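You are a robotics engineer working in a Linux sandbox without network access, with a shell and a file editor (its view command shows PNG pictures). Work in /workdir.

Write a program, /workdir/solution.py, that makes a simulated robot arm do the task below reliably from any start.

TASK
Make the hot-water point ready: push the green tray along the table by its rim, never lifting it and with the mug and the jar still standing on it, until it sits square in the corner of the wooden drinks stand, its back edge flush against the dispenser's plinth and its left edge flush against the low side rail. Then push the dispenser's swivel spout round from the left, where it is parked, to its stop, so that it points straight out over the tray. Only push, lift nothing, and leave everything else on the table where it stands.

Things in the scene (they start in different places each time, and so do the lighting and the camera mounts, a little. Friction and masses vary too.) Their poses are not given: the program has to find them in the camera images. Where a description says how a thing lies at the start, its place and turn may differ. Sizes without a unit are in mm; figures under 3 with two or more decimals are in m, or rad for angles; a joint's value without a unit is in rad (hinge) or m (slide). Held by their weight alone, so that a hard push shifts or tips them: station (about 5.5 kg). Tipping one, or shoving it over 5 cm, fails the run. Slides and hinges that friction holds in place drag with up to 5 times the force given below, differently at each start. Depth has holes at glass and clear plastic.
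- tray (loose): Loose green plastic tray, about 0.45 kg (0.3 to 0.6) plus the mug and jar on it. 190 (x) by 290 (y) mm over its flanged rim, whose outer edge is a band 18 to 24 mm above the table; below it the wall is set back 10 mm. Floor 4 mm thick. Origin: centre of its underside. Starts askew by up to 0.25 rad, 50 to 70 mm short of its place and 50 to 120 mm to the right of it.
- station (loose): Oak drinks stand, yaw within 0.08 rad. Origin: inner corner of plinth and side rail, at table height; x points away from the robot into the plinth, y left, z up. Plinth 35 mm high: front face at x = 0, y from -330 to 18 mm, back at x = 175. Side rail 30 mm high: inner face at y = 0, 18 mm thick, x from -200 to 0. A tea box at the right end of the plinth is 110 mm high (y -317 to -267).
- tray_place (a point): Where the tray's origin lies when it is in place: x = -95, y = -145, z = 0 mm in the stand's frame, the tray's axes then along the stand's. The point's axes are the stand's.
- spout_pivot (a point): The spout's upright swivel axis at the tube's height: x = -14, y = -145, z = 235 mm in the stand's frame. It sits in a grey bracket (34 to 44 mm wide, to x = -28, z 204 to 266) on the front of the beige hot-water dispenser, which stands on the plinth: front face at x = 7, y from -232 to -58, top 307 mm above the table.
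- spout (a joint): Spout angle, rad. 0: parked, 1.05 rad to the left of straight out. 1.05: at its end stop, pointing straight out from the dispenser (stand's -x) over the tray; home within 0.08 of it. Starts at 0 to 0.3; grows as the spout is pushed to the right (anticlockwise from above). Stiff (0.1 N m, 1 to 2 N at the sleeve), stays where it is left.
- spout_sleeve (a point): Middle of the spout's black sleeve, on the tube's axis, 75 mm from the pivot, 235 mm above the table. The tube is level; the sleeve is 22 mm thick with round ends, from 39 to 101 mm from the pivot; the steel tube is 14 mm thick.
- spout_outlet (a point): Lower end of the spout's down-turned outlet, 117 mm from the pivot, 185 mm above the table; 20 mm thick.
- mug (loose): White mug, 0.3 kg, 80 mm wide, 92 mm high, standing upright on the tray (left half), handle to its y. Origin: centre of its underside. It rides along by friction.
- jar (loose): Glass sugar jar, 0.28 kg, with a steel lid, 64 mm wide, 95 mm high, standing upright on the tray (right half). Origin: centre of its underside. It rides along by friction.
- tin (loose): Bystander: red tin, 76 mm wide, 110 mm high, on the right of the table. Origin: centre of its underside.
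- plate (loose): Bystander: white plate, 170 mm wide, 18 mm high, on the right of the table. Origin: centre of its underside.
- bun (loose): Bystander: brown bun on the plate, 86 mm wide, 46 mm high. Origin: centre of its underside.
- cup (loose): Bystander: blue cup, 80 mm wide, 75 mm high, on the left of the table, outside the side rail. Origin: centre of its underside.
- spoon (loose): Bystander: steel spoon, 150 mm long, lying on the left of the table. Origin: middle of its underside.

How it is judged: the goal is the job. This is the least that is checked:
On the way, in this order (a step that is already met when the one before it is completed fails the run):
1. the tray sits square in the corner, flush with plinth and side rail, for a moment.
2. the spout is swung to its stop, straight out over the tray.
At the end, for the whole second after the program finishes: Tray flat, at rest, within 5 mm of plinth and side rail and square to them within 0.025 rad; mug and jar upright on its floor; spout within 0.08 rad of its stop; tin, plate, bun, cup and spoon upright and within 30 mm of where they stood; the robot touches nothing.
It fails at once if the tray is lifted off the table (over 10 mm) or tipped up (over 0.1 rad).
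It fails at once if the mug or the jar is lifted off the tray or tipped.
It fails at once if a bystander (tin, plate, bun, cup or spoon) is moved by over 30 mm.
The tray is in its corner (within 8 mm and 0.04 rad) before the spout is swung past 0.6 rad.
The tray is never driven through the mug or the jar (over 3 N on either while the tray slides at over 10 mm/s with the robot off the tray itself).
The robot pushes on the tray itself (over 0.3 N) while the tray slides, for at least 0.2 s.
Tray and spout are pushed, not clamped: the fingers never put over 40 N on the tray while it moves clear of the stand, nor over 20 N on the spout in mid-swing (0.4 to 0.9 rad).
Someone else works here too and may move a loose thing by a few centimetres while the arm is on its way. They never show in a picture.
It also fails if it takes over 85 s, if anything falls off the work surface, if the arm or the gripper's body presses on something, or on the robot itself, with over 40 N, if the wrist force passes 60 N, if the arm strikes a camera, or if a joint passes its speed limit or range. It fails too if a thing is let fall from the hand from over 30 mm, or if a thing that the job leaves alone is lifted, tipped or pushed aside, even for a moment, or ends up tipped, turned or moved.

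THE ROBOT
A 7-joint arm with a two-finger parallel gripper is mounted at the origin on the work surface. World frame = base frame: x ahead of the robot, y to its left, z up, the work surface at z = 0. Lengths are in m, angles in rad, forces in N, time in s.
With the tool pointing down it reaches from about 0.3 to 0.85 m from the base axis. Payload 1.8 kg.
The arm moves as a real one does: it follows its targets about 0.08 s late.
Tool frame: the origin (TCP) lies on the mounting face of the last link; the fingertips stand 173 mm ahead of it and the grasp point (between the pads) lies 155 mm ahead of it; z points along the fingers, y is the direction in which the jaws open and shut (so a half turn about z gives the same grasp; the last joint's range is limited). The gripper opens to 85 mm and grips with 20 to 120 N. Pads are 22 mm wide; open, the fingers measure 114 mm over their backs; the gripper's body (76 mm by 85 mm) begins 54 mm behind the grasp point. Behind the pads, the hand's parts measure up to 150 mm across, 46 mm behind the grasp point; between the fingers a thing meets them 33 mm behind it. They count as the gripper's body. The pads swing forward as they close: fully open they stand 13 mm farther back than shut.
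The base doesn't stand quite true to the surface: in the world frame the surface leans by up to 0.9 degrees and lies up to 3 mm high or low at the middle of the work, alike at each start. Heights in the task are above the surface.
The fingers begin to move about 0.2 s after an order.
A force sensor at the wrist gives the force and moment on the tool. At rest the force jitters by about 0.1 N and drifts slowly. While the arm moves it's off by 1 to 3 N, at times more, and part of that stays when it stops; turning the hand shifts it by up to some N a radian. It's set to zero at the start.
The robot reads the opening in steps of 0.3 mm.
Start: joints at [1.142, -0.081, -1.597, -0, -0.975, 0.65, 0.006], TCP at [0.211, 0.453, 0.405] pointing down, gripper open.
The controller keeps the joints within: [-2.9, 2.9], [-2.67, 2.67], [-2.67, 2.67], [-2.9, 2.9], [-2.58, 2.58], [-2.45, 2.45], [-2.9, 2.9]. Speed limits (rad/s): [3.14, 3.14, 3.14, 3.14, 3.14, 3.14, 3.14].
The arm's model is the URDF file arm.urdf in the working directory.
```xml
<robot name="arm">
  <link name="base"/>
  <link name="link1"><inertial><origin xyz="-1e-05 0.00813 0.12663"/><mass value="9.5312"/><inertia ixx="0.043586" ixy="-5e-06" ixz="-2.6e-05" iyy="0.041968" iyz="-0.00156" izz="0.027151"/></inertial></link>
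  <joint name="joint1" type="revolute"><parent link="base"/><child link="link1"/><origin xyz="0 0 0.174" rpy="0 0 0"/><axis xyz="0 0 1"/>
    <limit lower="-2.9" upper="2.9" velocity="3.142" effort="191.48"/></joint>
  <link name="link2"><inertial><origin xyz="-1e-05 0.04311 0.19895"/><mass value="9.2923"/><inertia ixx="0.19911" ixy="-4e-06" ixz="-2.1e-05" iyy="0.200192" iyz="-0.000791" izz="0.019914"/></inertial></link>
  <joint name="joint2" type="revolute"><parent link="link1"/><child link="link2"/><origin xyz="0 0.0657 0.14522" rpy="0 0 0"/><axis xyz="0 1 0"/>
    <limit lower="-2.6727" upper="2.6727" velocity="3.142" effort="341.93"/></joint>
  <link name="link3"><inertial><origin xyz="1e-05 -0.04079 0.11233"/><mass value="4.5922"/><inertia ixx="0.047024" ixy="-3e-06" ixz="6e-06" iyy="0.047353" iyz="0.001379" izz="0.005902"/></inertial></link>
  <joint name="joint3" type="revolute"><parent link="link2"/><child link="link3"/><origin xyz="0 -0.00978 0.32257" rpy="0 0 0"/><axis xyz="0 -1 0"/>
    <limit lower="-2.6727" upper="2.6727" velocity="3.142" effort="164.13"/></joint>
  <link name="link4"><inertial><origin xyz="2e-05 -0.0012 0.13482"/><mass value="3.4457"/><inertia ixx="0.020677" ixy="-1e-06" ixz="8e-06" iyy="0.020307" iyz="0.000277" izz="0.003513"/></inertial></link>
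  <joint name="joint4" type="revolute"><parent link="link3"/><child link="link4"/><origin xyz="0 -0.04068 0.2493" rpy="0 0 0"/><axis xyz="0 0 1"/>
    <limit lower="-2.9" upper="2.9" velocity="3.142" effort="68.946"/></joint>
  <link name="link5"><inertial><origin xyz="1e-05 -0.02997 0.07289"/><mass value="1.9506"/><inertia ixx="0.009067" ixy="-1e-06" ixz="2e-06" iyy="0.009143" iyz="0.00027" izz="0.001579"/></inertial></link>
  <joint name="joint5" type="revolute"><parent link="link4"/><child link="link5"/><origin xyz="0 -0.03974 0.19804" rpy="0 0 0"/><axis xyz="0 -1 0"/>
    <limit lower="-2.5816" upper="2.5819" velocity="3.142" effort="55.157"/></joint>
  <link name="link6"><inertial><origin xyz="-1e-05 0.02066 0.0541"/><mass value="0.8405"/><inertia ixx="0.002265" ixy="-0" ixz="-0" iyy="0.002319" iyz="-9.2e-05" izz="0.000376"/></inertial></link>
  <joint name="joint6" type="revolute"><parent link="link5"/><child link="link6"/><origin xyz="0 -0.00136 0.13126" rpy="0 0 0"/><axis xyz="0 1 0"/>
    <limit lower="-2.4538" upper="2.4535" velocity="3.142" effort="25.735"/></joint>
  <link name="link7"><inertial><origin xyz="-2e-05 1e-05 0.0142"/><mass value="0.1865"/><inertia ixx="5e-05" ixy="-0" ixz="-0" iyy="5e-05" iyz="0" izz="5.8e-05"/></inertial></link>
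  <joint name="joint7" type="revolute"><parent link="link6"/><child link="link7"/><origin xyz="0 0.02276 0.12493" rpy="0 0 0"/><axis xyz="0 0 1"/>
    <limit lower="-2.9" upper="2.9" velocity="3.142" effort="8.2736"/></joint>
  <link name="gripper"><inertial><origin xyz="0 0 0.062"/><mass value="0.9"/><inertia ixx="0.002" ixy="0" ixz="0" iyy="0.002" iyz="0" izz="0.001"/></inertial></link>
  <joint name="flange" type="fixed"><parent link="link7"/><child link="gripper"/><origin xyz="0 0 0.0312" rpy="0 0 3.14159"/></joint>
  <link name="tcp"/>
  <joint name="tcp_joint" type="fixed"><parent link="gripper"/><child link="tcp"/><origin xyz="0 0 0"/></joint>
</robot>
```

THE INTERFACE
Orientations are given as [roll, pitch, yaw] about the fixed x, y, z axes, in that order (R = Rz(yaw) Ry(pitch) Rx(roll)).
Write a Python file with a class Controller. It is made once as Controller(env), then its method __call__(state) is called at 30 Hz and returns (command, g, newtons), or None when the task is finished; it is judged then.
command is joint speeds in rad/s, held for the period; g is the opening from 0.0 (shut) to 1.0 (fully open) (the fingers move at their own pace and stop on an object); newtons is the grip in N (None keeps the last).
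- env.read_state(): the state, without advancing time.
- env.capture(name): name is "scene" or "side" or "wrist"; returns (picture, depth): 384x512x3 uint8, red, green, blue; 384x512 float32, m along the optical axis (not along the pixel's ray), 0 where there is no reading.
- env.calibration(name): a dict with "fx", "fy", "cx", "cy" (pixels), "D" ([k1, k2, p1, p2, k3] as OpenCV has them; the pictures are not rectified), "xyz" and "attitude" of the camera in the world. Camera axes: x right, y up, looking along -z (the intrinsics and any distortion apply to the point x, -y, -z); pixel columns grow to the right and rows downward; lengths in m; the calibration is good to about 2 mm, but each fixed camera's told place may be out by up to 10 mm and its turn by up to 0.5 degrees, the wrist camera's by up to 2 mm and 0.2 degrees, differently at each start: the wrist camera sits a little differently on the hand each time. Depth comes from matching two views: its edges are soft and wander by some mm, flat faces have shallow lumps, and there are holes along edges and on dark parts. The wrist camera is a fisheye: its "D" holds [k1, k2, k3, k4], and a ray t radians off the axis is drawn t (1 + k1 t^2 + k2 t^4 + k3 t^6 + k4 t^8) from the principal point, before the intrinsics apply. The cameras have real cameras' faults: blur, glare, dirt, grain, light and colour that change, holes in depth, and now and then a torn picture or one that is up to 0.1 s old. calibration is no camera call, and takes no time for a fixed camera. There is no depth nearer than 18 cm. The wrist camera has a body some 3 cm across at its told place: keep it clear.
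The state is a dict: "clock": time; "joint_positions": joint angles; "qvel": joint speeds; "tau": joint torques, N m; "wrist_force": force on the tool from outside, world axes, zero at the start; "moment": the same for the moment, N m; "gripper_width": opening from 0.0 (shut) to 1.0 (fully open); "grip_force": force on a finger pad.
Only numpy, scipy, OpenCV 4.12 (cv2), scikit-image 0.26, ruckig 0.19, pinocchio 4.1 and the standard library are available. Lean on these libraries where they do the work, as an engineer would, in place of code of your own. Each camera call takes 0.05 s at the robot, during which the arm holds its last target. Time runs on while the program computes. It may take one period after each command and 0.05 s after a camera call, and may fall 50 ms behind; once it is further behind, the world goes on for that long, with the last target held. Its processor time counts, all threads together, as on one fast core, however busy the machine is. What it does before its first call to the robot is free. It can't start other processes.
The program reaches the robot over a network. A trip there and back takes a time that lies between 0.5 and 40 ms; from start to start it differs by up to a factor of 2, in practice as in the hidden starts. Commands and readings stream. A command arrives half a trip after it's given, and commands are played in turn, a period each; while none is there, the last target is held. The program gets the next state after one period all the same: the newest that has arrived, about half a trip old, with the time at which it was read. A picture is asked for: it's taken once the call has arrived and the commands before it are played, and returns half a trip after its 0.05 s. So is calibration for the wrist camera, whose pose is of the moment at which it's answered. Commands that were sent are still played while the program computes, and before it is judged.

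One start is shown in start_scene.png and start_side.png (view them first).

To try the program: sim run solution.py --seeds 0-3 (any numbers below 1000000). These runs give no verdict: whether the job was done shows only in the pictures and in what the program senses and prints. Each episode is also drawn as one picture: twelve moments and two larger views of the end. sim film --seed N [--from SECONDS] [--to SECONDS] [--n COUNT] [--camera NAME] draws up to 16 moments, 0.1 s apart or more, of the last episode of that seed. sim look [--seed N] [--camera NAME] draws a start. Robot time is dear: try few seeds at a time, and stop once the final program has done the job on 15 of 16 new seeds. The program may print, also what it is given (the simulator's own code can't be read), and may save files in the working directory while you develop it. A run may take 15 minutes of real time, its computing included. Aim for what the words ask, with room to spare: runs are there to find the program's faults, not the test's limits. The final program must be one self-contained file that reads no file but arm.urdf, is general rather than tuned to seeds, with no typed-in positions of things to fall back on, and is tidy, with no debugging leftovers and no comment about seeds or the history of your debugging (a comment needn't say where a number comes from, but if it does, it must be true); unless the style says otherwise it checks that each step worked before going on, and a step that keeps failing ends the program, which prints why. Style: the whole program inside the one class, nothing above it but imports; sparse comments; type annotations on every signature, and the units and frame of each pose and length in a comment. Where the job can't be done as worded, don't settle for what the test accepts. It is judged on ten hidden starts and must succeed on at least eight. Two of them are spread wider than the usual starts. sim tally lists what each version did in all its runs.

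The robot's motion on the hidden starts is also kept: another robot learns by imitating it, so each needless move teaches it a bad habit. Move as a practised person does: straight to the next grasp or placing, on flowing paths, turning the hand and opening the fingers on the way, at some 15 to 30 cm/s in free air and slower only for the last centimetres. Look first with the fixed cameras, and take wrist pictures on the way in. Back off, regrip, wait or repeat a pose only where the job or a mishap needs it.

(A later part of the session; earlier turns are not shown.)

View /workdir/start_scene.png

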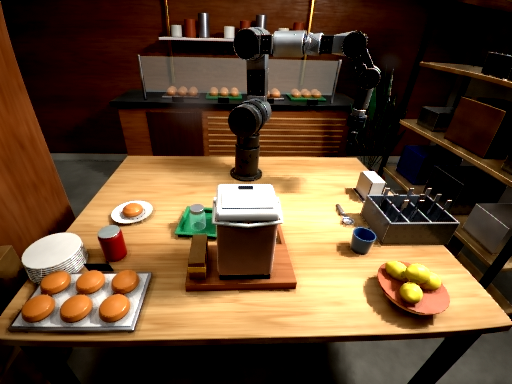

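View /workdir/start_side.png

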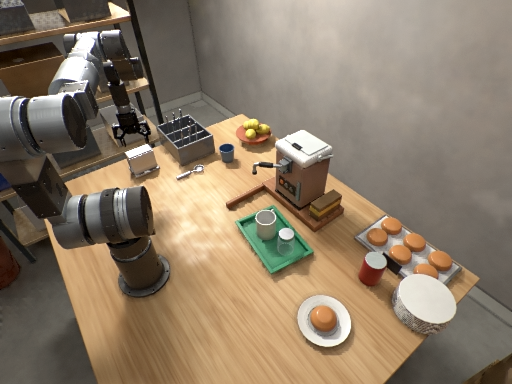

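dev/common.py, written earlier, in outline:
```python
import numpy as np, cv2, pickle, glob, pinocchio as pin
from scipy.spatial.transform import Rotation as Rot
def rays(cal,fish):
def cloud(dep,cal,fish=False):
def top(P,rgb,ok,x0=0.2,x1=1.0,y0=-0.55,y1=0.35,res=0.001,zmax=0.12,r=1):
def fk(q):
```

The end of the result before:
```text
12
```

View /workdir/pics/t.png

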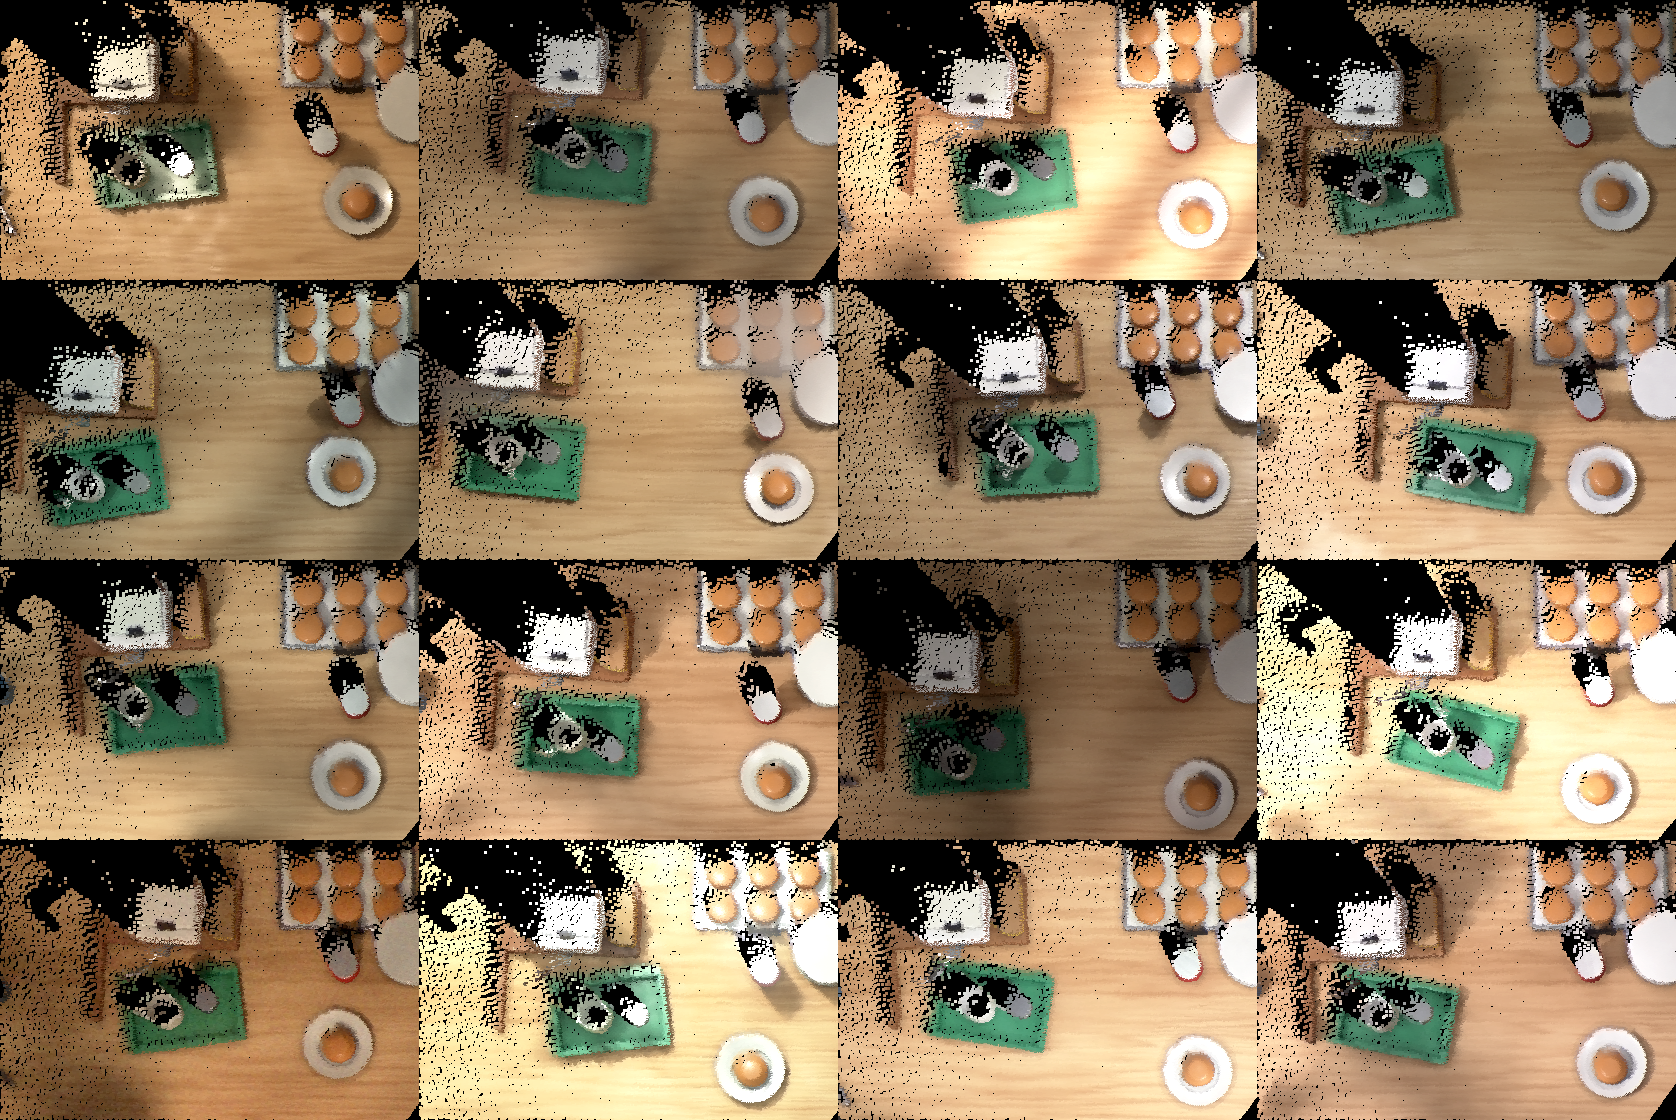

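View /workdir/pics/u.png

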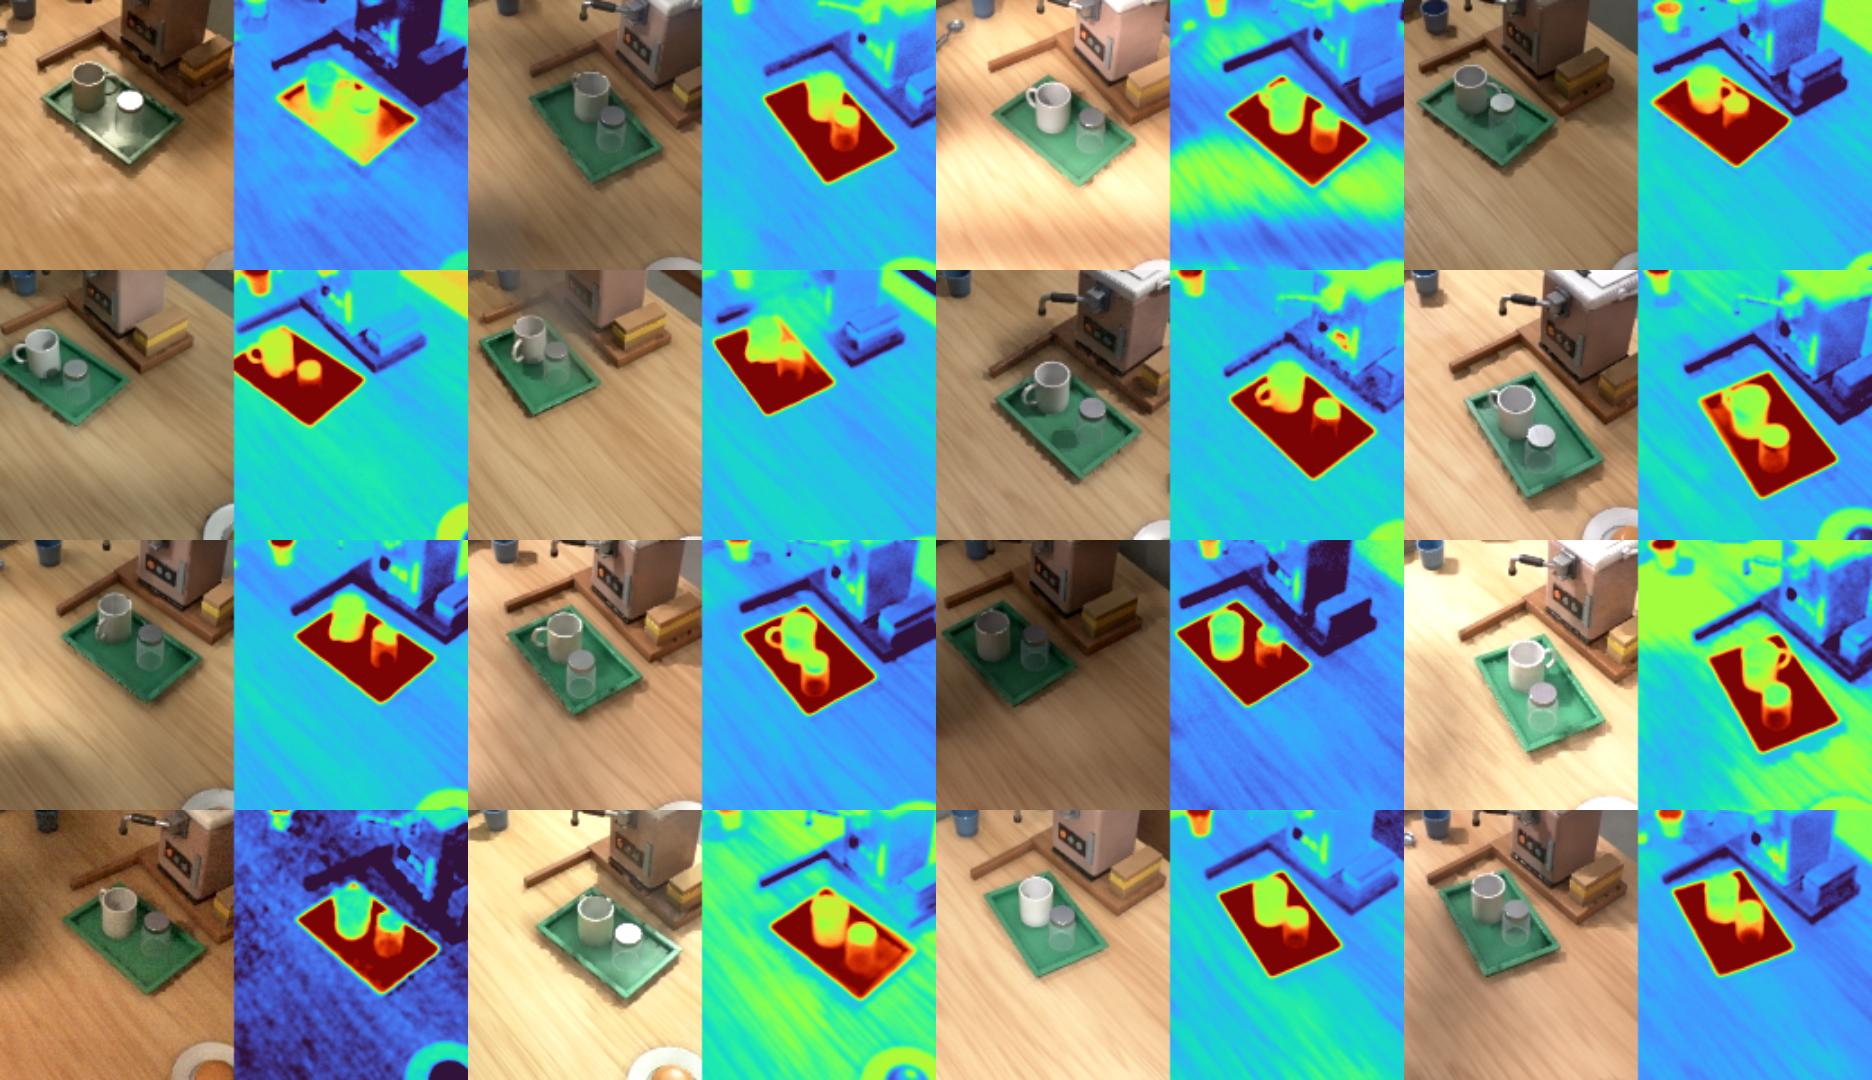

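```bash
cd /workdir; cat > solution.py <<'E'
from collections import deque
from collections.abc import Generator, Iterator
from typing import Any

import cv2
import numpy as np
import pinocchio as pin
import ruckig
from scipy.interpolate import BPoly, CubicHermiteSpline
from scipy.optimize import least_squares
from scipy.spatial.transform import Rotation


class Controller:
    """Pushes the tray to the rail, then to the plinth, then swings the spout to its stop.

    Units are m, rad, s and N. A frame is [x, y, yaw] on the table. A hand pose is
    [x, y, z, heading, lean]: the point between the open fingertips, the direction that
    the wrist camera's side faces, and how far the hand leans back from that direction.
    Hand poses are in the world frame unless a comment names another frame, in which
    case z is the height above the table. Motions are generators of joint speeds.
    """

    DT = 1 / 30
    ATTEMPTS = 3
    TIP = 0.160  # m from the TCP along the fingers, gripper open

    # Outlines as level rectangles [x, y, half x, half y, height], m, in each thing's frame.
    TRAY_OUTLINE = np.array([[0, 0, 0.095, 0.145, 0.024], [0, 0, 0.095, 0.145, 0.017]])
    STAND_OUTLINE = np.array([[0.0875, -0.156, 0.0875, 0.174, 0.035], [-0.1, 0.009, 0.1, 0.009, 0.030],
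                              [0.0875, -0.156, 0.0875, 0.174, 0.016], [-0.1, 0.009, 0.1, 0.009, 0.016]])
    EDGE_HEIGHT = 0.016  # m above the table at which depth outlines are traced
    TRAY_HALF = np.array([0.095, 0.145])  # m, tray frame
    TRAY_PLACE = np.array([-0.095, -0.145, 0.0])  # frame, in the stand frame
    PIVOT = np.array([-0.014, -0.145])  # m, stand frame
    SPOUT_HEIGHT = 0.235  # m above the table
    SPOUT_STOP = 1.05  # rad from parked
    DISPENSER_HEIGHT = 0.307  # m above the table
    SEATED = np.array([0.003, 0.003, 0.015])  # m, m, rad from the tray's place, stand frame

    FORWARD, LEFT = 0, 1  # push directions, as axes of the tray frame
    PUSH_HEIGHT = 0.012  # m, fingertips above the table
    PUSH_LEAN = 0.35  # rad; keeps the hand's body off the mug and the jar
    FINGER_REACH = 0.009  # m from the fingertip's middle to the rim that it touches
    RUN_UP = 0.010  # m of free travel at the start of a push
    SWING_RADIUS = 0.085  # m from the pivot
    SWING_OFFSET = 0.019  # m from the sleeve's axis to the middle of the shut fingers
    SWING_LEAN = 0.6  # rad; keeps the hand's body off the dispenser

    CRUISE, LOOK_SPEED, PUSH_SPEED, TOUCH_SPEED, CREEP = 0.28, 0.08, 0.07, 0.04, 0.012  # m/s
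    TURN_WEIGHT = np.array([1, 1, 1, 0.18, 0.18])  # m of path per m or rad of a hand pose
    BUMP_FORCE, PUSH_LIMIT = 12.0, 18.0  # N

    class Mishap(Exception):
        """A step went wrong."""

    def __init__(self, env: Any) -> None:
        self.env = env
        self.model = pin.buildModelFromUrdf("arm.urdf")
        self.data = self.model.createData()
        self.tcp = self.model.getFrameId("tcp")
        self.state = env.read_state()
        self.rays = {name: self._pixel_rays(name) for name in ("side", "wrist")}

        self.home = np.array(self.state["joint_positions"])
        self.joints = self.home.copy()
        flange = self._flange(self.home)
        self.mount = flange.inverse() * self._camera_pose("wrist")  # camera in the tool frame
        across, _, along = flange.rotation.T
        self.pose = np.r_[flange.translation + self.TIP * along,
                          np.arctan2(across[1], across[0]), np.arcsin(across[2])]
        self.velocity = np.zeros(5)
        self.heights = deque([self.pose[2]], maxlen=4)  # m, world frame, last commands
        self.height_trim = 0.0  # m
        self.opening = 1.0

        self.bias_normal, self.bias_sum = 0.01 * np.eye(6), np.zeros(6)
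        self.forces = deque([np.zeros(3)], maxlen=8)  # N, world axes, bias removed
        self.drag = {"tray": 8.0, "spout": 6.0}  # N, until measured

        self.table = np.zeros(3)  # z = table . [x, y, 1], m, world frame
        self.tray = self.stand = None  # frames, in the world frame
        self.spout = None  # rad from parked
        self.job = self._run()

    def __call__(self, state: dict) -> tuple[np.ndarray, float, float] | None:
        self.state = state
        try:
            return next(self.job), self.opening, 20.0
        except StopIteration:
            print("Done: the tray is in its corner and the spout is at its stop.")
        except self.Mishap as mishap:
            print(f"Stopped: {mishap}")
        return None

    # The job

    def _run(self) -> Iterator[np.ndarray]:
        yield from self._look("side")
        for _ in range(self.ATTEMPTS + 1):
            try:
                if not self._seated():
                    yield from self._seat_tray()
                if not self._seated():
                    raise self.Mishap(f"the tray is {self._tray_gap().round(3)} (m, m, rad) off its place")
                yield from self._turn_spout()
                if self._seated():
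                    return
                trouble = "the tray left its place"
            except self.Mishap as mishap:
                trouble = str(mishap)
            print(f"Setback: {trouble}")
            if self.state["clock"] > 60:
                break
            yield from self._rise_clear()
        raise self.Mishap(trouble)

    def _tray_gap(self) -> np.ndarray:
        """What the tray still has to travel: m, m, rad, stand frame."""
        return self.TRAY_PLACE - np.r_[self._into(self.stand, self.tray[:2]), self.tray[2] - self.stand[2]]

    def _seated(self) -> bool:
        return bool(np.all(np.abs(self._tray_gap()) < self.SEATED))

    def _seat_tray(self) -> Iterator[np.ndarray]:
        """Push the tray into the corner, and end with a look from beside the spout."""
        self.opening = 1.0
        y = self.TRAY_PLACE[1] - self._tray_gap()[1]
        # Stand frame: passes in front of the spout, with the whole corner in view.
        yield from self._glide(self._poses(self.stand, [[-0.25, y + 0.10, 0.21, 1.5, self.PUSH_LEAN],
                                                        [-0.23, y - 0.01, 0.19, 1.5, self.PUSH_LEAN]]),
                               self.LOOK_SPEED)
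        yield from self._look("wrist")

        if self._tray_gap()[1] > self.SEATED[1]:
            yield from self._glide([self._at_rim(self.LEFT, 0.055, 0.17), self._at_rim(self.LEFT, 0.04, 0.065)],
                                   self.LOOK_SPEED)
            yield from self._push_tray(self.LEFT)
            lead_in = [self._at_rim(self.LEFT, 0.03, 0.025),
                       *self._poses(self.tray, [[-0.15, -0.21, 0.08, 0.8, self.PUSH_LEAN]])]
        else:
            lead_in = []
        yield from self._glide([*lead_in, self._at_rim(self.FORWARD, 0.05, 0.10),
                                self._at_rim(self.FORWARD, 0.03, 0.065)], self.LOOK_SPEED)
        yield from self._push_tray(self.FORWARD)

        self.opening = 0.0
        # Stand frame: rises in front of the spout, then crosses over its tip.
        climb = self._poses(self.stand, [[-0.24, -0.12, 0.22, -0.3, self.PUSH_LEAN], [-0.15, -0.02, 0.32, -0.8, 0.4]])
        yield from self._glide([self._at_rim(self.FORWARD, 0.03, 0.03), *climb, self._over_spout(0.0)],
                               self.LOOK_SPEED)
        yield from self._look("wrist")

    def _at_rim(self, axis: int, gap: float, height: float, tray: np.ndarray | None = None) -> np.ndarray:
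        """Hand pose `gap` m off the rim's middle and `height` m up, to push along `axis`."""
        pose = np.array([0, 0, height, axis * np.pi / 2, self.PUSH_LEAN])  # tray frame
        pose[axis] = -(self.TRAY_HALF[axis] + self.FINGER_REACH + gap)
        return self._poses(self.tray if tray is None else tray, [pose])[0]

    def _push_tray(self, axis: int) -> Iterator[np.ndarray]:
        """Look, come down beside the rim, and push with both fingers until the tray meets the stand."""
        yield from self._look("wrist", close=True)
        start, gap = self.tray, self._tray_gap()
        length = max(gap[axis], 0.001)
        # The other axis gains what the fingers' friction can carry; going forward hugs the rail.
        room = gap[1] + 0.002 if axis == self.FORWARD else max(gap[0] - 0.045, 0.0)
        shift = np.full(2, min(room, (0.35 if axis == self.FORWARD else 0.15) * length))
        shift[axis] = length
        travel = self._out_of(self.stand, shift) - self.stand[:2]
        turn_length = max(0.7 * length, 0.1 * abs(gap[2]))

        def tray_at(s: float) -> np.ndarray:
            turned = np.sin(np.clip(s / turn_length, 0, 1) * np.pi / 2)
            return start + np.r_[travel * s / length, gap[2] * turned]

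        def hand_at(s: float) -> np.ndarray:
            return self._at_rim(axis, 0.0, self.PUSH_HEIGHT, tray_at(s))

        yield from self._glide([self._at_rim(axis, 0.03, 0.03), self._at_rim(axis, 0.028, self.PUSH_HEIGHT),
                                hand_at(-self.RUN_UP)], self.TOUCH_SPEED, 0.10)
        reached = yield from self._push(hand_at, length, "tray", 5.0, 0.0)
        self.tray = tray_at(reached)

    def _at_spout(self, angle: float, gap: float = 0.0, out: float = 0.0, up: float = 0.0,
                  lean: float = SWING_LEAN) -> np.ndarray:
        """Hand pose left of the sleeve at spout `angle`: `gap` m off it, `out` m along it, `up` m higher."""
        spout = np.r_[self._out_of(self.stand, self.PIVOT), self.stand[2] + angle - self.SPOUT_STOP]
        return self._poses(spout, [[-self.SWING_RADIUS - out, self.SWING_OFFSET + gap,
                                    self.SPOUT_HEIGHT + 0.002 + up, 0.0, lean]])[0]

    def _over_spout(self, angle: float) -> np.ndarray:
        """Hand pose from which the wrist camera sees the spout and the tray."""
        return self._at_spout(angle, 0.012, 0.04, 0.055, 0.45)

    def _turn_spout(self) -> Iterator[np.ndarray]:
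        self.opening = 0.0
        start = 0.0 if self.spout is None else self.spout

        def hand_at(s: float) -> np.ndarray:
            return self._at_spout(start + s / self.SWING_RADIUS)

        yield from self._glide([self._at_spout(start, 0.02, 0.015, 0.025), self._at_spout(start, 0.02, 0.005),
                                hand_at(-self.RUN_UP)], self.TOUCH_SPEED, 0.12)
        reached = yield from self._push(hand_at, (self.SPOUT_STOP - start) * self.SWING_RADIUS, "spout", 3.5, -np.pi / 2)
        angle = start + reached / self.SWING_RADIUS
        yield from self._glide([self._at_spout(angle, 0.015, 0.0, 0.005), self._over_spout(angle)], 0.0, 0.15)
        yield from self._look("wrist")
        if self.spout is None:
            raise self.Mishap("the spout is not in sight")
        if self.spout < self.SPOUT_STOP - 0.05:
            raise self.Mishap(f"the spout is {self.SPOUT_STOP - self.spout:.2f} rad short of its stop")

    def _rise_clear(self) -> Iterator[np.ndarray]:
        yield from ()

    # Motion

    @staticmethod
    def _into(frame: np.ndarray, points: np.ndarray) -> np.ndarray:
        """World [x, y] points, m, seen from `frame`."""
        cos, sin = np.cos(frame[2]), np.sin(frame[2])
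        return (points - frame[:2]) @ np.array([[cos, -sin], [sin, cos]])

    @staticmethod
    def _out_of(frame: np.ndarray, points: np.ndarray) -> np.ndarray:
        """[x, y] points of `frame`, m, seen from the world."""
        cos, sin = np.cos(frame[2]), np.sin(frame[2])
        return points @ np.array([[cos, sin], [-sin, cos]]) + frame[:2]

    def _poses(self, frame: np.ndarray, poses: list) -> np.ndarray:
        """Hand poses of `frame`, with z above the table, in the world frame."""
        world = np.array(poses, float)
        world[:, :2] = self._out_of(frame, world[:, :2])
        world[:, 2] += world[:, :2] @ self.table[:2] + self.table[2]
        world[:, 3] += frame[2]
        return world

    def _flange(self, joints: np.ndarray) -> pin.SE3:
        """The tool frame in the world frame, m."""
        pin.framesForwardKinematics(self.model, self.data, np.asarray(joints))
        return self.data.oMf[self.tcp].copy()

    def _step(self, pose: np.ndarray) -> np.ndarray:
        """Joint speeds that take the hand to `pose` in one period."""
        self.velocity, self.pose = (pose - self.pose) / self.DT, pose
        if abs(self.velocity[2]) < 0.03:
            height = self._flange(self.state["joint_positions"]).act(np.array([0, 0, self.TIP]))[2]
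            self.height_trim = np.clip(self.height_trim + 0.08 * (self.heights[0] - height), -0.008, 0.008)
        self.heights.append(pose[2])

        rotation = Rotation.from_euler("ZYX", [pose[3], -pose[4], np.pi]).as_matrix()
        position = pose[:3] + [0, 0, self.height_trim] - self.TIP * rotation[:, 2]
        # The spare joint keeps the wrist near its start and the elbow off its limit.
        comfort = (self.home - self.joints) * [0, 0, 0, 0, 1, 1, 0]
        comfort[2] = 40 * max(-2.25 - self.joints[2], 0)
        comfort *= 3 * self.DT * np.linalg.norm(self.velocity * self.TURN_WEIGHT)
        joints = self.joints
        for drift in (comfort, np.zeros(7)):
            flange = self._flange(joints)
            error = np.r_[position - flange.translation, pin.log3(rotation @ flange.rotation.T)]
            jacobian = pin.computeFrameJacobian(self.model, self.data, joints, self.tcp, pin.LOCAL_WORLD_ALIGNED)
            inverse = jacobian.T @ np.linalg.inv(jacobian @ jacobian.T + 1e-4 * np.eye(6))
            joints = joints + drift + inverse @ (error - jacobian @ drift)
        joints = np.clip(joints, self.model.lowerPositionLimit + 0.03, self.model.upperPositionLimit - 0.03)
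        speeds = (joints - self.joints) / self.DT
        speeds /= max(1.0, np.abs(speeds).max() / 2.6)
        self.joints = self.joints + speeds * self.DT
        return speeds

    def _feel(self, free: bool) -> np.ndarray:
        """Force on the hand, N, world axes. In `free` air, learns the sensor's bias, part of which turns with the hand."""
        basis = np.c_[self._flange(self.state["joint_positions"]).rotation, np.eye(3)]
        reading = np.asarray(self.state["wrist_force"])
        self.forces.append(reading - basis @ np.linalg.solve(self.bias_normal, self.bias_sum))
        if free:
            self.bias_normal += basis.T @ basis
            self.bias_sum += basis.T @ reading
        return np.median(list(self.forces)[-3:], axis=0)

    def _glide(self, poses: list | np.ndarray, end_speed: float, top_speed: float = CRUISE) -> Iterator[np.ndarray]:
        """Flow along a Bezier curve that is drawn towards `poses` and ends on the last."""
        speed = np.linalg.norm(self.velocity * self.TURN_WEIGHT)
        lead = [self.pose + 0.15 * self.velocity] if speed > 0.02 else []
        curve = BPoly(np.array([self.pose, *lead, *poses])[:, None], [0, 1])
        knots = np.linspace(0, 1, 200)
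        lengths = np.r_[0, np.cumsum(np.linalg.norm(np.diff(curve(knots), axis=0) * self.TURN_WEIGHT, axis=1))]

        limits, profile = ruckig.InputParameter(1), ruckig.Trajectory(1)
        limits.current_velocity, limits.max_velocity = [speed if lead else 0.0], [top_speed]
        limits.target_position, limits.target_velocity = [lengths[-1]], [end_speed]
        limits.max_acceleration, limits.max_jerk = [0.7], [5.0]
        ruckig.Ruckig(1).calculate(limits, profile)
        ticks = max(round(profile.duration / self.DT), 1)
        for tick in range(1, ticks + 1):
            if np.linalg.norm(self._feel(free=True)) > self.BUMP_FORCE and tick > 8:
                raise self.Mishap("the hand bumped into something")
            distance = profile.at_time(profile.duration * tick / ticks)[0][0]
            yield self._step(curve(np.interp(distance, lengths, knots)))

    def _push(self, hand_at: Any, length: float, thing: str, seat_force: float,
              bearing: float) -> Generator[np.ndarray, None, float]:
        """Follow `hand_at(s)` until `thing` stops, near s = `length` m, and return that s.

        The push runs at `bearing` rad from the hand's heading. The hand gives way sideways,
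        so that a thing that arrives askew turns square and doesn't wedge.
        """
        zero = np.median(self.forces, axis=0)
        s, speed, give, drags = -self.RUN_UP, self.TOUCH_SPEED, np.zeros(5), []
        while s < length + 0.012:
            heading = self.pose[3] + bearing
            force = self._feel(free=False) - zero
            resistance, sideways = self._into(np.array([0, 0, heading]), -force[:2])
            left = length - s
            if s > 0.008 and left > 0.012:
                drags.append(resistance)
                if len(drags) > 5:
                    self.drag[thing] = float(np.median(drags))
            limit = min(self.drag[thing] + seat_force if left < 0.012 else np.inf, self.PUSH_LIMIT)
            if resistance > limit or np.linalg.norm(force) > 1.4 * self.PUSH_LIMIT:
                break
            if thing == "tray":
                excess = sideways - np.clip(sideways, -4, 4)
                give[:2] -= self.DT * np.clip(0.004 * excess, -0.03, 0.03) * np.array([-np.sin(heading), np.cos(heading)])
            goal = np.clip(3.0 * (left - 0.003), self.CREEP, self.PUSH_SPEED if s > 0 else self.TOUCH_SPEED)
            speed = min(goal, speed + 0.2 * self.DT)
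            s += speed * self.DT
            yield self._step(hand_at(s) + give)
        self.velocity = np.zeros(5)
        return s

    # Perception

    def _pixel_rays(self, camera: str) -> np.ndarray:
        """Each pixel's ray at 1 m of depth, in the camera's frame."""
        lens = self.env.calibration(camera)
        matrix = np.array([[lens["fx"], 0, lens["cx"]], [0, lens["fy"], lens["cy"]], [0, 0, 1]])
        pixels = np.dstack(np.meshgrid(np.arange(0.0, 513, 8), np.arange(0.0, 385, 8)))
        undistort = cv2.fisheye.undistortPoints if camera == "wrist" else cv2.undistortPoints
        coarse = undistort(pixels.reshape(-1, 1, 2), matrix, np.asarray(lens["D"])).reshape(pixels.shape)
        coarse = np.dstack([coarse * [1, -1], -np.ones(pixels.shape[:2])]).astype(np.float32)
        columns, rows = np.meshgrid(np.arange(512, dtype=np.float32) / 8, np.arange(384, dtype=np.float32) / 8)
        return cv2.remap(coarse, columns, rows, cv2.INTER_LINEAR)

    def _camera_pose(self, camera: str) -> pin.SE3:
        """The camera's told pose in the world frame, m."""
        told = self.env.calibration(camera)
        return pin.SE3(Rotation.from_euler("xyz", told["attitude"]).as_matrix(), np.array(told["xyz"]))

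    def _capture(self, camera: str) -> tuple[np.ndarray, np.ndarray, pin.SE3]:
        """Picture, depth (m) and the camera's world pose at the moment of exposure."""
        before = self.env.read_state()
        picture, depth = self.env.capture(camera)
        if camera != "wrist":
            return picture, depth, self._camera_pose(camera)
        after = self.env.read_state()
        path = CubicHermiteSpline(*([state[key] for state in (before, after)]
                                    for key in ("clock", "joint_positions", "qvel")))
        return picture, depth, self._flange(path(max(after["clock"] - 0.05, before["clock"]))) * self.mount

    def _look(self, camera: str, close: bool = False) -> Iterator[np.ndarray]:
        """Update the scene from a picture; on a bad one, hold still and take another."""
        for _ in range(self.ATTEMPTS):
            if self._read_picture(camera, *self._capture(camera), close):
                return
            for _ in range(4):
                yield self._step(self.pose)
        raise self.Mishap(f"the {camera} camera doesn't show the tray and the stand")

    def _read_picture(self, camera: str, picture: np.ndarray, depth: np.ndarray, view: pin.SE3, close: bool) -> bool:
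        """Find the table and the tray and, unless the picture is `close`, the stand and the spout."""
        eye = view.translation
        rays = cv2.transform(self.rays[camera], view.rotation)
        depth = cv2.medianBlur(depth, 3)
        red, green, blue = cv2.split(cv2.GaussianBlur(picture, (3, 3), 0).astype(np.float32))
        greenish = (green - red > 0.035 * (green + red + 40)) & (green > blue)

        sample = np.s_[::6, ::6]
        bare = (depth[sample] > 0) & ~greenish[sample]
        table = self._fit_table(eye + rays[sample][bare] * depth[sample][bare, None])
        if table is None:
            return False
        normal = np.r_[-table[:2], 1]
        eye_height = float(eye @ normal - table[2])
        climb = cv2.transform(rays, normal[None])
        height = np.where(depth > 0, eye_height + climb * depth, np.nan)  # m above the table

        def points(mask: np.ndarray) -> np.ndarray:
            return eye[:2] + rays[mask][:, :2] * depth[mask, None]

        def hits(mask: np.ndarray, outline: np.ndarray) -> np.ndarray:
            """Where the masked rays cross each level of `outline`: world [x, y], m."""
            pixels = np.flatnonzero(mask & (climb < -0.2))
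            reach = (outline[:, 4, None] - eye_height) / climb.ravel()[pixels]
            return eye[:2] + reach[..., None] * rays.reshape(-1, 3)[pixels, :2]

        greenish &= ~(np.abs(height - 0.012) > 0.03)
        raised, low = height > self.EDGE_HEIGHT, height <= self.EDGE_HEIGHT
        tray, stand = self.tray, self.stand
        if tray is None:
            tray = self._guess_tray(points(greenish & (depth > 0)))
            stand = self._guess_stand(points(np.abs(height - self.DISPENSER_HEIGHT + 0.007) < 0.015), tray)
            if stand is None:
                return False
        if not close:
            clear = cv2.dilate(greenish.astype(np.uint8), np.ones((5, 5))) == 0
            edge = hits(self._border(raised & clear, low & clear), self.STAND_OUTLINE)
            stand = self._fit_outline(edge, self.STAND_OUTLINE, stand, 0.06)
            if stand is None:
                return False
        steps = hits(self._border(raised, low & ~greenish), self.TRAY_OUTLINE)
        off_stand = self._outline_distance(stand, steps[:1], self.STAND_OUTLINE) > 0.006
        edge = np.hstack([hits(self._border(greenish, ~greenish), self.TRAY_OUTLINE), steps[:, off_stand]])
        tray = self._fit_outline(edge, self.TRAY_OUTLINE, tray, 0.3)
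        if tray is None:
            return False

        self.table, self.tray, self.stand = table, tray, stand
        if not close:
            self.spout = self._spout_angle(points(np.abs(height - self.SPOUT_HEIGHT - 0.004) < 0.012))
        return True

    @staticmethod
    def _border(inside: np.ndarray, outside: np.ndarray) -> np.ndarray:
        """The pixels on both sides of the line where two masks meet."""
        cross = cv2.getStructuringElement(cv2.MORPH_CROSS, (3, 3))
        near_in, near_out = (cv2.dilate(mask.astype(np.uint8), cross) > 0 for mask in (inside, outside))
        return (inside & near_out) | (outside & near_in)

    @staticmethod
    def _fit_table(points: np.ndarray) -> np.ndarray | None:
        """The table's plane through world `points`, m."""
        points = points[(np.abs(points[:, 2]) < 0.04) & (np.hypot(points[:, 0], points[:, 1]) < 0.9)]
        if len(points) < 150:
            return None
        basis = np.c_[points[:, :2], np.ones(len(points))]
        plane = np.array([0, 0, np.median(points[:, 2])])
        for band in (0.012, 0.006, 0.004, 0.003):
            near = np.abs(basis @ plane - points[:, 2]) < band
            plane = np.linalg.lstsq(basis[near], points[near, 2])[0]
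        return plane

    @staticmethod
    def _guess_tray(green: np.ndarray) -> np.ndarray | None:
        """A rough tray frame from world [x, y] points, m, that are green and low."""
        if len(green) < 100:
            return None
        green = green[np.linalg.norm(green - np.median(green, axis=0), axis=1) < 0.25]
        return np.r_[np.percentile(green, [2, 98], axis=0).mean(axis=0), 0.0]

    def _guess_stand(self, tops: np.ndarray, tray: np.ndarray | None) -> np.ndarray | None:
        """A rough stand frame from world [x, y] points, m, as high as the dispenser's lid."""
        if tray is None:
            return None
        lid = tops[(tops[:, 0] > tray[0]) & (np.linalg.norm(tops - tray[:2], axis=1) < 0.45)]
        if len(lid) < 100:
            return None
        return np.array([np.percentile(lid[:, 0], 3), np.percentile(lid[:, 1], [3, 97]).mean() - self.PIVOT[1], 0.0])

    def _outline_distance(self, frame: np.ndarray, hits: np.ndarray, outline: np.ndarray) -> np.ndarray:
        """How far each ray passes outside the thing at `frame`, m; negative inside."""
        excess = np.abs(self._into(frame, hits) - outline[:, None, :2]) - outline[:, None, 2:4]
        return np.maximum(excess[..., 0], excess[..., 1]).min(axis=0)

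    def _fit_outline(self, hits: np.ndarray, outline: np.ndarray, guess: np.ndarray, turn: float) -> np.ndarray | None:
        """The frame, within 56 mm and `turn` rad of `guess`, at which the edge rays graze `outline`."""
        hits = hits[:, np.abs(self._outline_distance(guess, hits, outline)) < 0.09]
        if hits.shape[1] < 80:
            return None
        random = np.random.default_rng(0)
        few = random.permutation(hits, axis=1)[:, :200]
        shifts = np.linspace(-0.056, 0.056, 15, dtype=np.float32)
        best_score, frame = -1.0, guess
        for yaw in np.arange(-turn, turn + 0.01, 0.06):
            turned = guess + [0, 0, yaw]
            local = (self._into(turned, few) - outline[:, None, :2]).astype(np.float32)
            x, y = (np.abs(local[..., k] - shifts[:, None, None]) - np.float32(outline[:, 2 + k, None]) for k in (0, 1))
            scores = np.maximum(0.01 - np.abs(np.maximum(x[:, None], y).min(axis=2)), 0).sum(axis=2)
            if scores.max() > best_score:
                best_score = scores.max()
                shift = shifts[list(np.unravel_index(scores.argmax(), scores.shape))]
                frame = np.r_[self._out_of(turned, shift), turned[2]]

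        hits = hits[:, np.abs(self._outline_distance(frame, hits, outline)) < 0.015]
        if hits.shape[1] < 80:
            return None
        hits = random.permutation(hits, axis=1)[:, :600]
        for scale in (0.005, 0.0025):
            fit = least_squares(self._outline_distance, frame, args=(hits, outline), loss="arctan", f_scale=scale,
                                x_scale=[1, 1, 6], ftol=1e-4, max_nfev=10)
            frame = fit.x
        self.quality = (np.mean(np.abs(fit.fun) < 0.004), hits.shape[1])
        return frame if np.mean(np.abs(fit.fun) < 0.004) > 0.45 else None

    def _spout_angle(self, points: np.ndarray) -> float | None:
        """The spout's angle from world [x, y] points, m, at its height."""
        x, y = (self._into(self.stand, points) - self.PIVOT).T
        on_spout = (x < -0.01) & (np.abs(np.hypot(x, y) - 0.08) < 0.035)
        if on_spout.sum() < 100:
            return None
        return self.SPOUT_STOP - float(np.median(np.arctan2(y, -x)[on_spout]))
E
cat > dev/mock.py <<'E'
from common import *
import sys,os,time; sys.path.insert(0,'/workdir'); os.chdir('/workdir')
from solution import Controller
G=pickle.load(open(sorted(glob.glob('data/g*'))[0],'rb'))
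class Env:
    def __init__(s,d=G): s.d=d
    def read_state(s): return s.d['state']
    def calibration(s,n): return s.d[n][1]
    def capture(s,n): return s.d[n][0]
E
cat > dev/t1.py <<'E'
from mock import *
for f in sorted(glob.glob('data/g*')):
    t=time.process_time();c=Controller(Env(pickle.load(open(f,'rb'))));t1=time.process_time()
    ok=c._read_picture('side',*c._capture('side'),False)
    print(f[5:9],ok,c.stand,c._tray_gap(),c.spout,np.round(c.quality,2),round(t1-t,3),round(time.process_time()-t1,3))
for f in sorted(glob.glob('data/s*')):
    log,pics=pickle.load(open(f,'rb'))
    class E2:
        def __init__(s): s.k=0;s.p=None
        def read_state(s): return log[0][0] if s.p is None else s.p['b' if s.k else 'a']
        def calibration(s,n): return pics[n=='wrist']['cal']
        def capture(s,n): s.k=1;return s.p['im']
    e=E2();c=Controller(e)
    for p in pics:
        if p['tag']=='start' and p['name']=='wrist' or p['tag']!='start' and p['name']=='side':continue
        e.p=p;e.k=0;t=time.process_time()
        ok=c._read_picture(p['name'],*c._capture(p['name']),p['tag'] in('low','front'))
        print('%7s'%p['tag'],ok,c.tray,c.stand,c._tray_gap(),'z%.1f'%(c.table@np.r_[c.tray[:2],1]*1e3),c.table[:2],c.spout,np.round(c.quality,2),round(time.process_time()-t,3))
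E
cd dev; OMP_NUM_THREADS=1 python t1.py
```

```text
g0_4 True [0.6901 0.1875 0.0228] [ 0.0619  0.0805 -0.0864] None [  0.53 507.  ] 0.048 0.099
g10_ True [ 0.7208  0.1244 -0.0511] [0.0679 0.0712 0.0441] None [  0.78 493.  ] 0.042 0.119
g11_ True [ 0.6658  0.1531 -0.0645] [ 0.0501  0.1124 -0.2119] None [  0.64 528.  ] 0.049 0.087
g12_ True [ 0.6316  0.2264 -0.0237] [ 0.0523  0.0738 -0.1951] None [  0.76 449.  ] 0.051 0.122
g13_ True [ 0.6185  0.2916 -0.0404] [ 0.0663  0.0743 -0.1961] None [  0.71 342.  ] 0.051 0.131
g14_ True [ 0.6812  0.2871 -0.0582] [0.0691 0.0676 0.0286] None [  0.75 374.  ] 0.063 0.108
g15_ True [0.6517 0.0647 0.065 ] [0.0603 0.0656 0.0183] None [  0.82 461.  ] 0.057 0.092
g1_2 True [ 0.6513  0.0503 -0.0572] [0.0568 0.1062 0.1189] None [  0.79 587.  ] 0.05 0.097
g2_2 True [0.7123 0.1538 0.0771] [ 0.0627  0.0593 -0.0144] None [  0.75 420.  ] 0.053 0.105
g3_2 True [ 0.6725  0.1538 -0.0747] [ 0.0514  0.0763 -0.0198] None [  0.77 503.  ] 0.054 0.103
g4_2 True [ 0.6259  0.2326 -0.0398] [ 0.0578  0.0737 -0.1052] None [  0.76 412.  ] 0.052 0.116
g5_4 True [ 0.6633  0.0846 -0.0289] [0.0622 0.0905 0.2298] None [  0.85 486.  ] 0.059 0.137
g6_1 True [ 0.6976  0.0865 -0.0661] [ 0.0619  0.0633 -0.193 ] None [  0.71 536.  ] 0.052 0.107
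g7_4 True [ 0.6731  0.1326 -0.0393] [ 0.0521  0.1212 -0.1545] None [  0.81 441.  ] 0.053 0.101
g8_1 True [0.6798 0.2064 0.0429] [0.0623 0.0902 0.1941] None [  0.79 446.  ] 0.057 0.095
g9_1 True [0.6471 0.2144 0.0445] [0.0524 0.0612 0.2317] None [  0.79 551.  ] 0.049 0.1
  start True [ 0.5098 -0.0558 -0.0549] [ 0.6717  0.1546 -0.0691] [ 0.052   0.0761 -0.0142] z-1.5 [-0.0058  0.0102] None [  0.77 484.  ] 0.086
 moving True [ 0.5161 -0.0574 -0.0554] [ 0.6798  0.1532 -0.0763] [ 0.0521  0.0775 -0.0209] z5.3 [0.0015 0.0107] None [  0.86 600.  ] 0.068
 moving True [ 0.5163 -0.0581 -0.0593] [ 0.6796  0.1532 -0.075 ] [ 0.0521  0.078  -0.0157] z5.9 [0.0027 0.0095] None [  0.9 600. ] 0.061
   over True [ 0.5159 -0.0568 -0.0583] [ 0.6803  0.1541 -0.0812] [ 0.0518  0.0785 -0.0229] z6.2 [0.0035 0.0081] None [  0.97 600.  ] 0.059
 moving True [ 0.5175 -0.0574 -0.062 ] [ 0.6812  0.1525 -0.0796] [ 0.0515  0.0772 -0.0175] z5.4 [0.0036 0.008 ] None [  0.86 600.  ] 0.064
   high True [ 0.5163 -0.0559 -0.0546] [ 0.6782  0.1538 -0.0717] [ 0.0515  0.0757 -0.0171] z6.1 [0.0038 0.0077] None [  0.92 600.  ] 0.058
 moving True [ 0.5155 -0.0555 -0.0538] [ 0.6793  0.1542 -0.0764] [ 0.0523  0.0766 -0.0226] z4.7 [0.0032 0.0082] None [  0.95 600.  ] 0.052
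    low True [ 0.5155 -0.0556 -0.0576] [ 0.6793  0.1542 -0.0764] [ 0.0522  0.0767 -0.0187] z6.0 [0.0039 0.0074] None [  0.83 600.  ] 0.035
  front True [ 0.5168 -0.0538 -0.0603] [ 0.6793  0.1542 -0.0764] [ 0.0511  0.0749 -0.0161] z5.6 [0.0029 0.0106] None [  0.96 600.  ] 0.037
 moving True [ 0.5149 -0.0544 -0.0552] [ 0.6781  0.1553 -0.0793] [ 0.0511  0.077  -0.0241] z4.1 [0.0003 0.0118] None [  0.94 600.  ] 0.053
     up True [ 0.5142 -0.0536 -0.0515] [ 0.6778  0.156  -0.0792] [ 0.0515  0.0768 -0.0277] z3.8 [-0.0002  0.0117] None [  0.92 600.  ] 0.055
  spout True [ 0.5153 -0.0528 -0.053 ] [ 0.6778  0.1568 -0.0764] [ 0.051   0.0764 -0.0234] z3.4 [-0.0006  0.0115] 0.27687684722360684 [  0.97 600.  ] 0.067
  start True [ 0.5711 -0.0626  0.0922] [0.7114 0.1546 0.0785] [ 0.0618  0.0605 -0.0137] z-6.0 [-0.0023  0.0046] None [  0.8 422. ] 0.057
 moving True [ 0.568  -0.0572  0.0935] [0.71   0.1607 0.074 ] [ 0.0627  0.0618 -0.0195] z4.6 [0.0036 0.0086] None [  0.84 600.  ] 0.05
 moving True [ 0.569  -0.0595  0.0927] [0.7116 0.1585 0.0705] [ 0.0625  0.0625 -0.0222] z4.9 [0.0046 0.0095] None [  0.88 600.  ] 0.046
   over True [ 0.5685 -0.0582  0.0942] [0.711  0.1595 0.0692] [ 0.0622  0.0623 -0.0251] z5.1 [0.0053 0.0081] None [  0.89 600.  ] 0.05
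 moving True [ 0.5686 -0.0579  0.0931] [0.7104 0.1595 0.0703] [ 0.0618  0.0619 -0.0228] z5.1 [0.0054 0.008 ] None [  0.86 600.  ] 0.048
   high True [ 0.5686 -0.0582  0.0938] [0.7098 0.1592 0.0723] [ 0.0615  0.0616 -0.0216] z5.1 [0.0057 0.0075] None [  1. 600.] 0.044
 moving True [ 0.5685 -0.0581  0.0926] [0.7139 0.1595 0.0587] [ 0.0629  0.0638 -0.0339] z5.1 [0.0056 0.0074] None [  1. 600.] 0.044
    low True [ 0.5682 -0.0579  0.0945] [0.7139 0.1595 0.0587] [ 0.0632  0.0636 -0.0358] z5.3 [0.0057 0.0073] None [  1. 600.] 0.027
  front True [ 0.5709 -0.0552  0.0923] [0.7139 0.1595 0.0587] [ 0.0604  0.061  -0.0337] z4.7 [0.0027 0.0088] None [  1. 600.] 0.034
 moving True [ 0.5702 -0.0543  0.0939] [0.7131 0.1622 0.0642] [ 0.0616  0.0619 -0.0297] z4.6 [0.0002 0.0099] None [  0.83 600.  ] 0.046
     up True [ 0.5694 -0.0544  0.0946] [0.7114 0.1625 0.0702] [ 0.0618  0.0614 -0.0245] z2.6 [-0.0009  0.0103] None [  0.86 600.  ] 0.05
  spout True [ 0.571  -0.0544  0.0959] [0.7122 0.163  0.0722] [ 0.0615  0.0616 -0.0237] z2.2 [-0.001   0.0112] 0.1391367390633511 [  0.97 600.  ] 0.045
```

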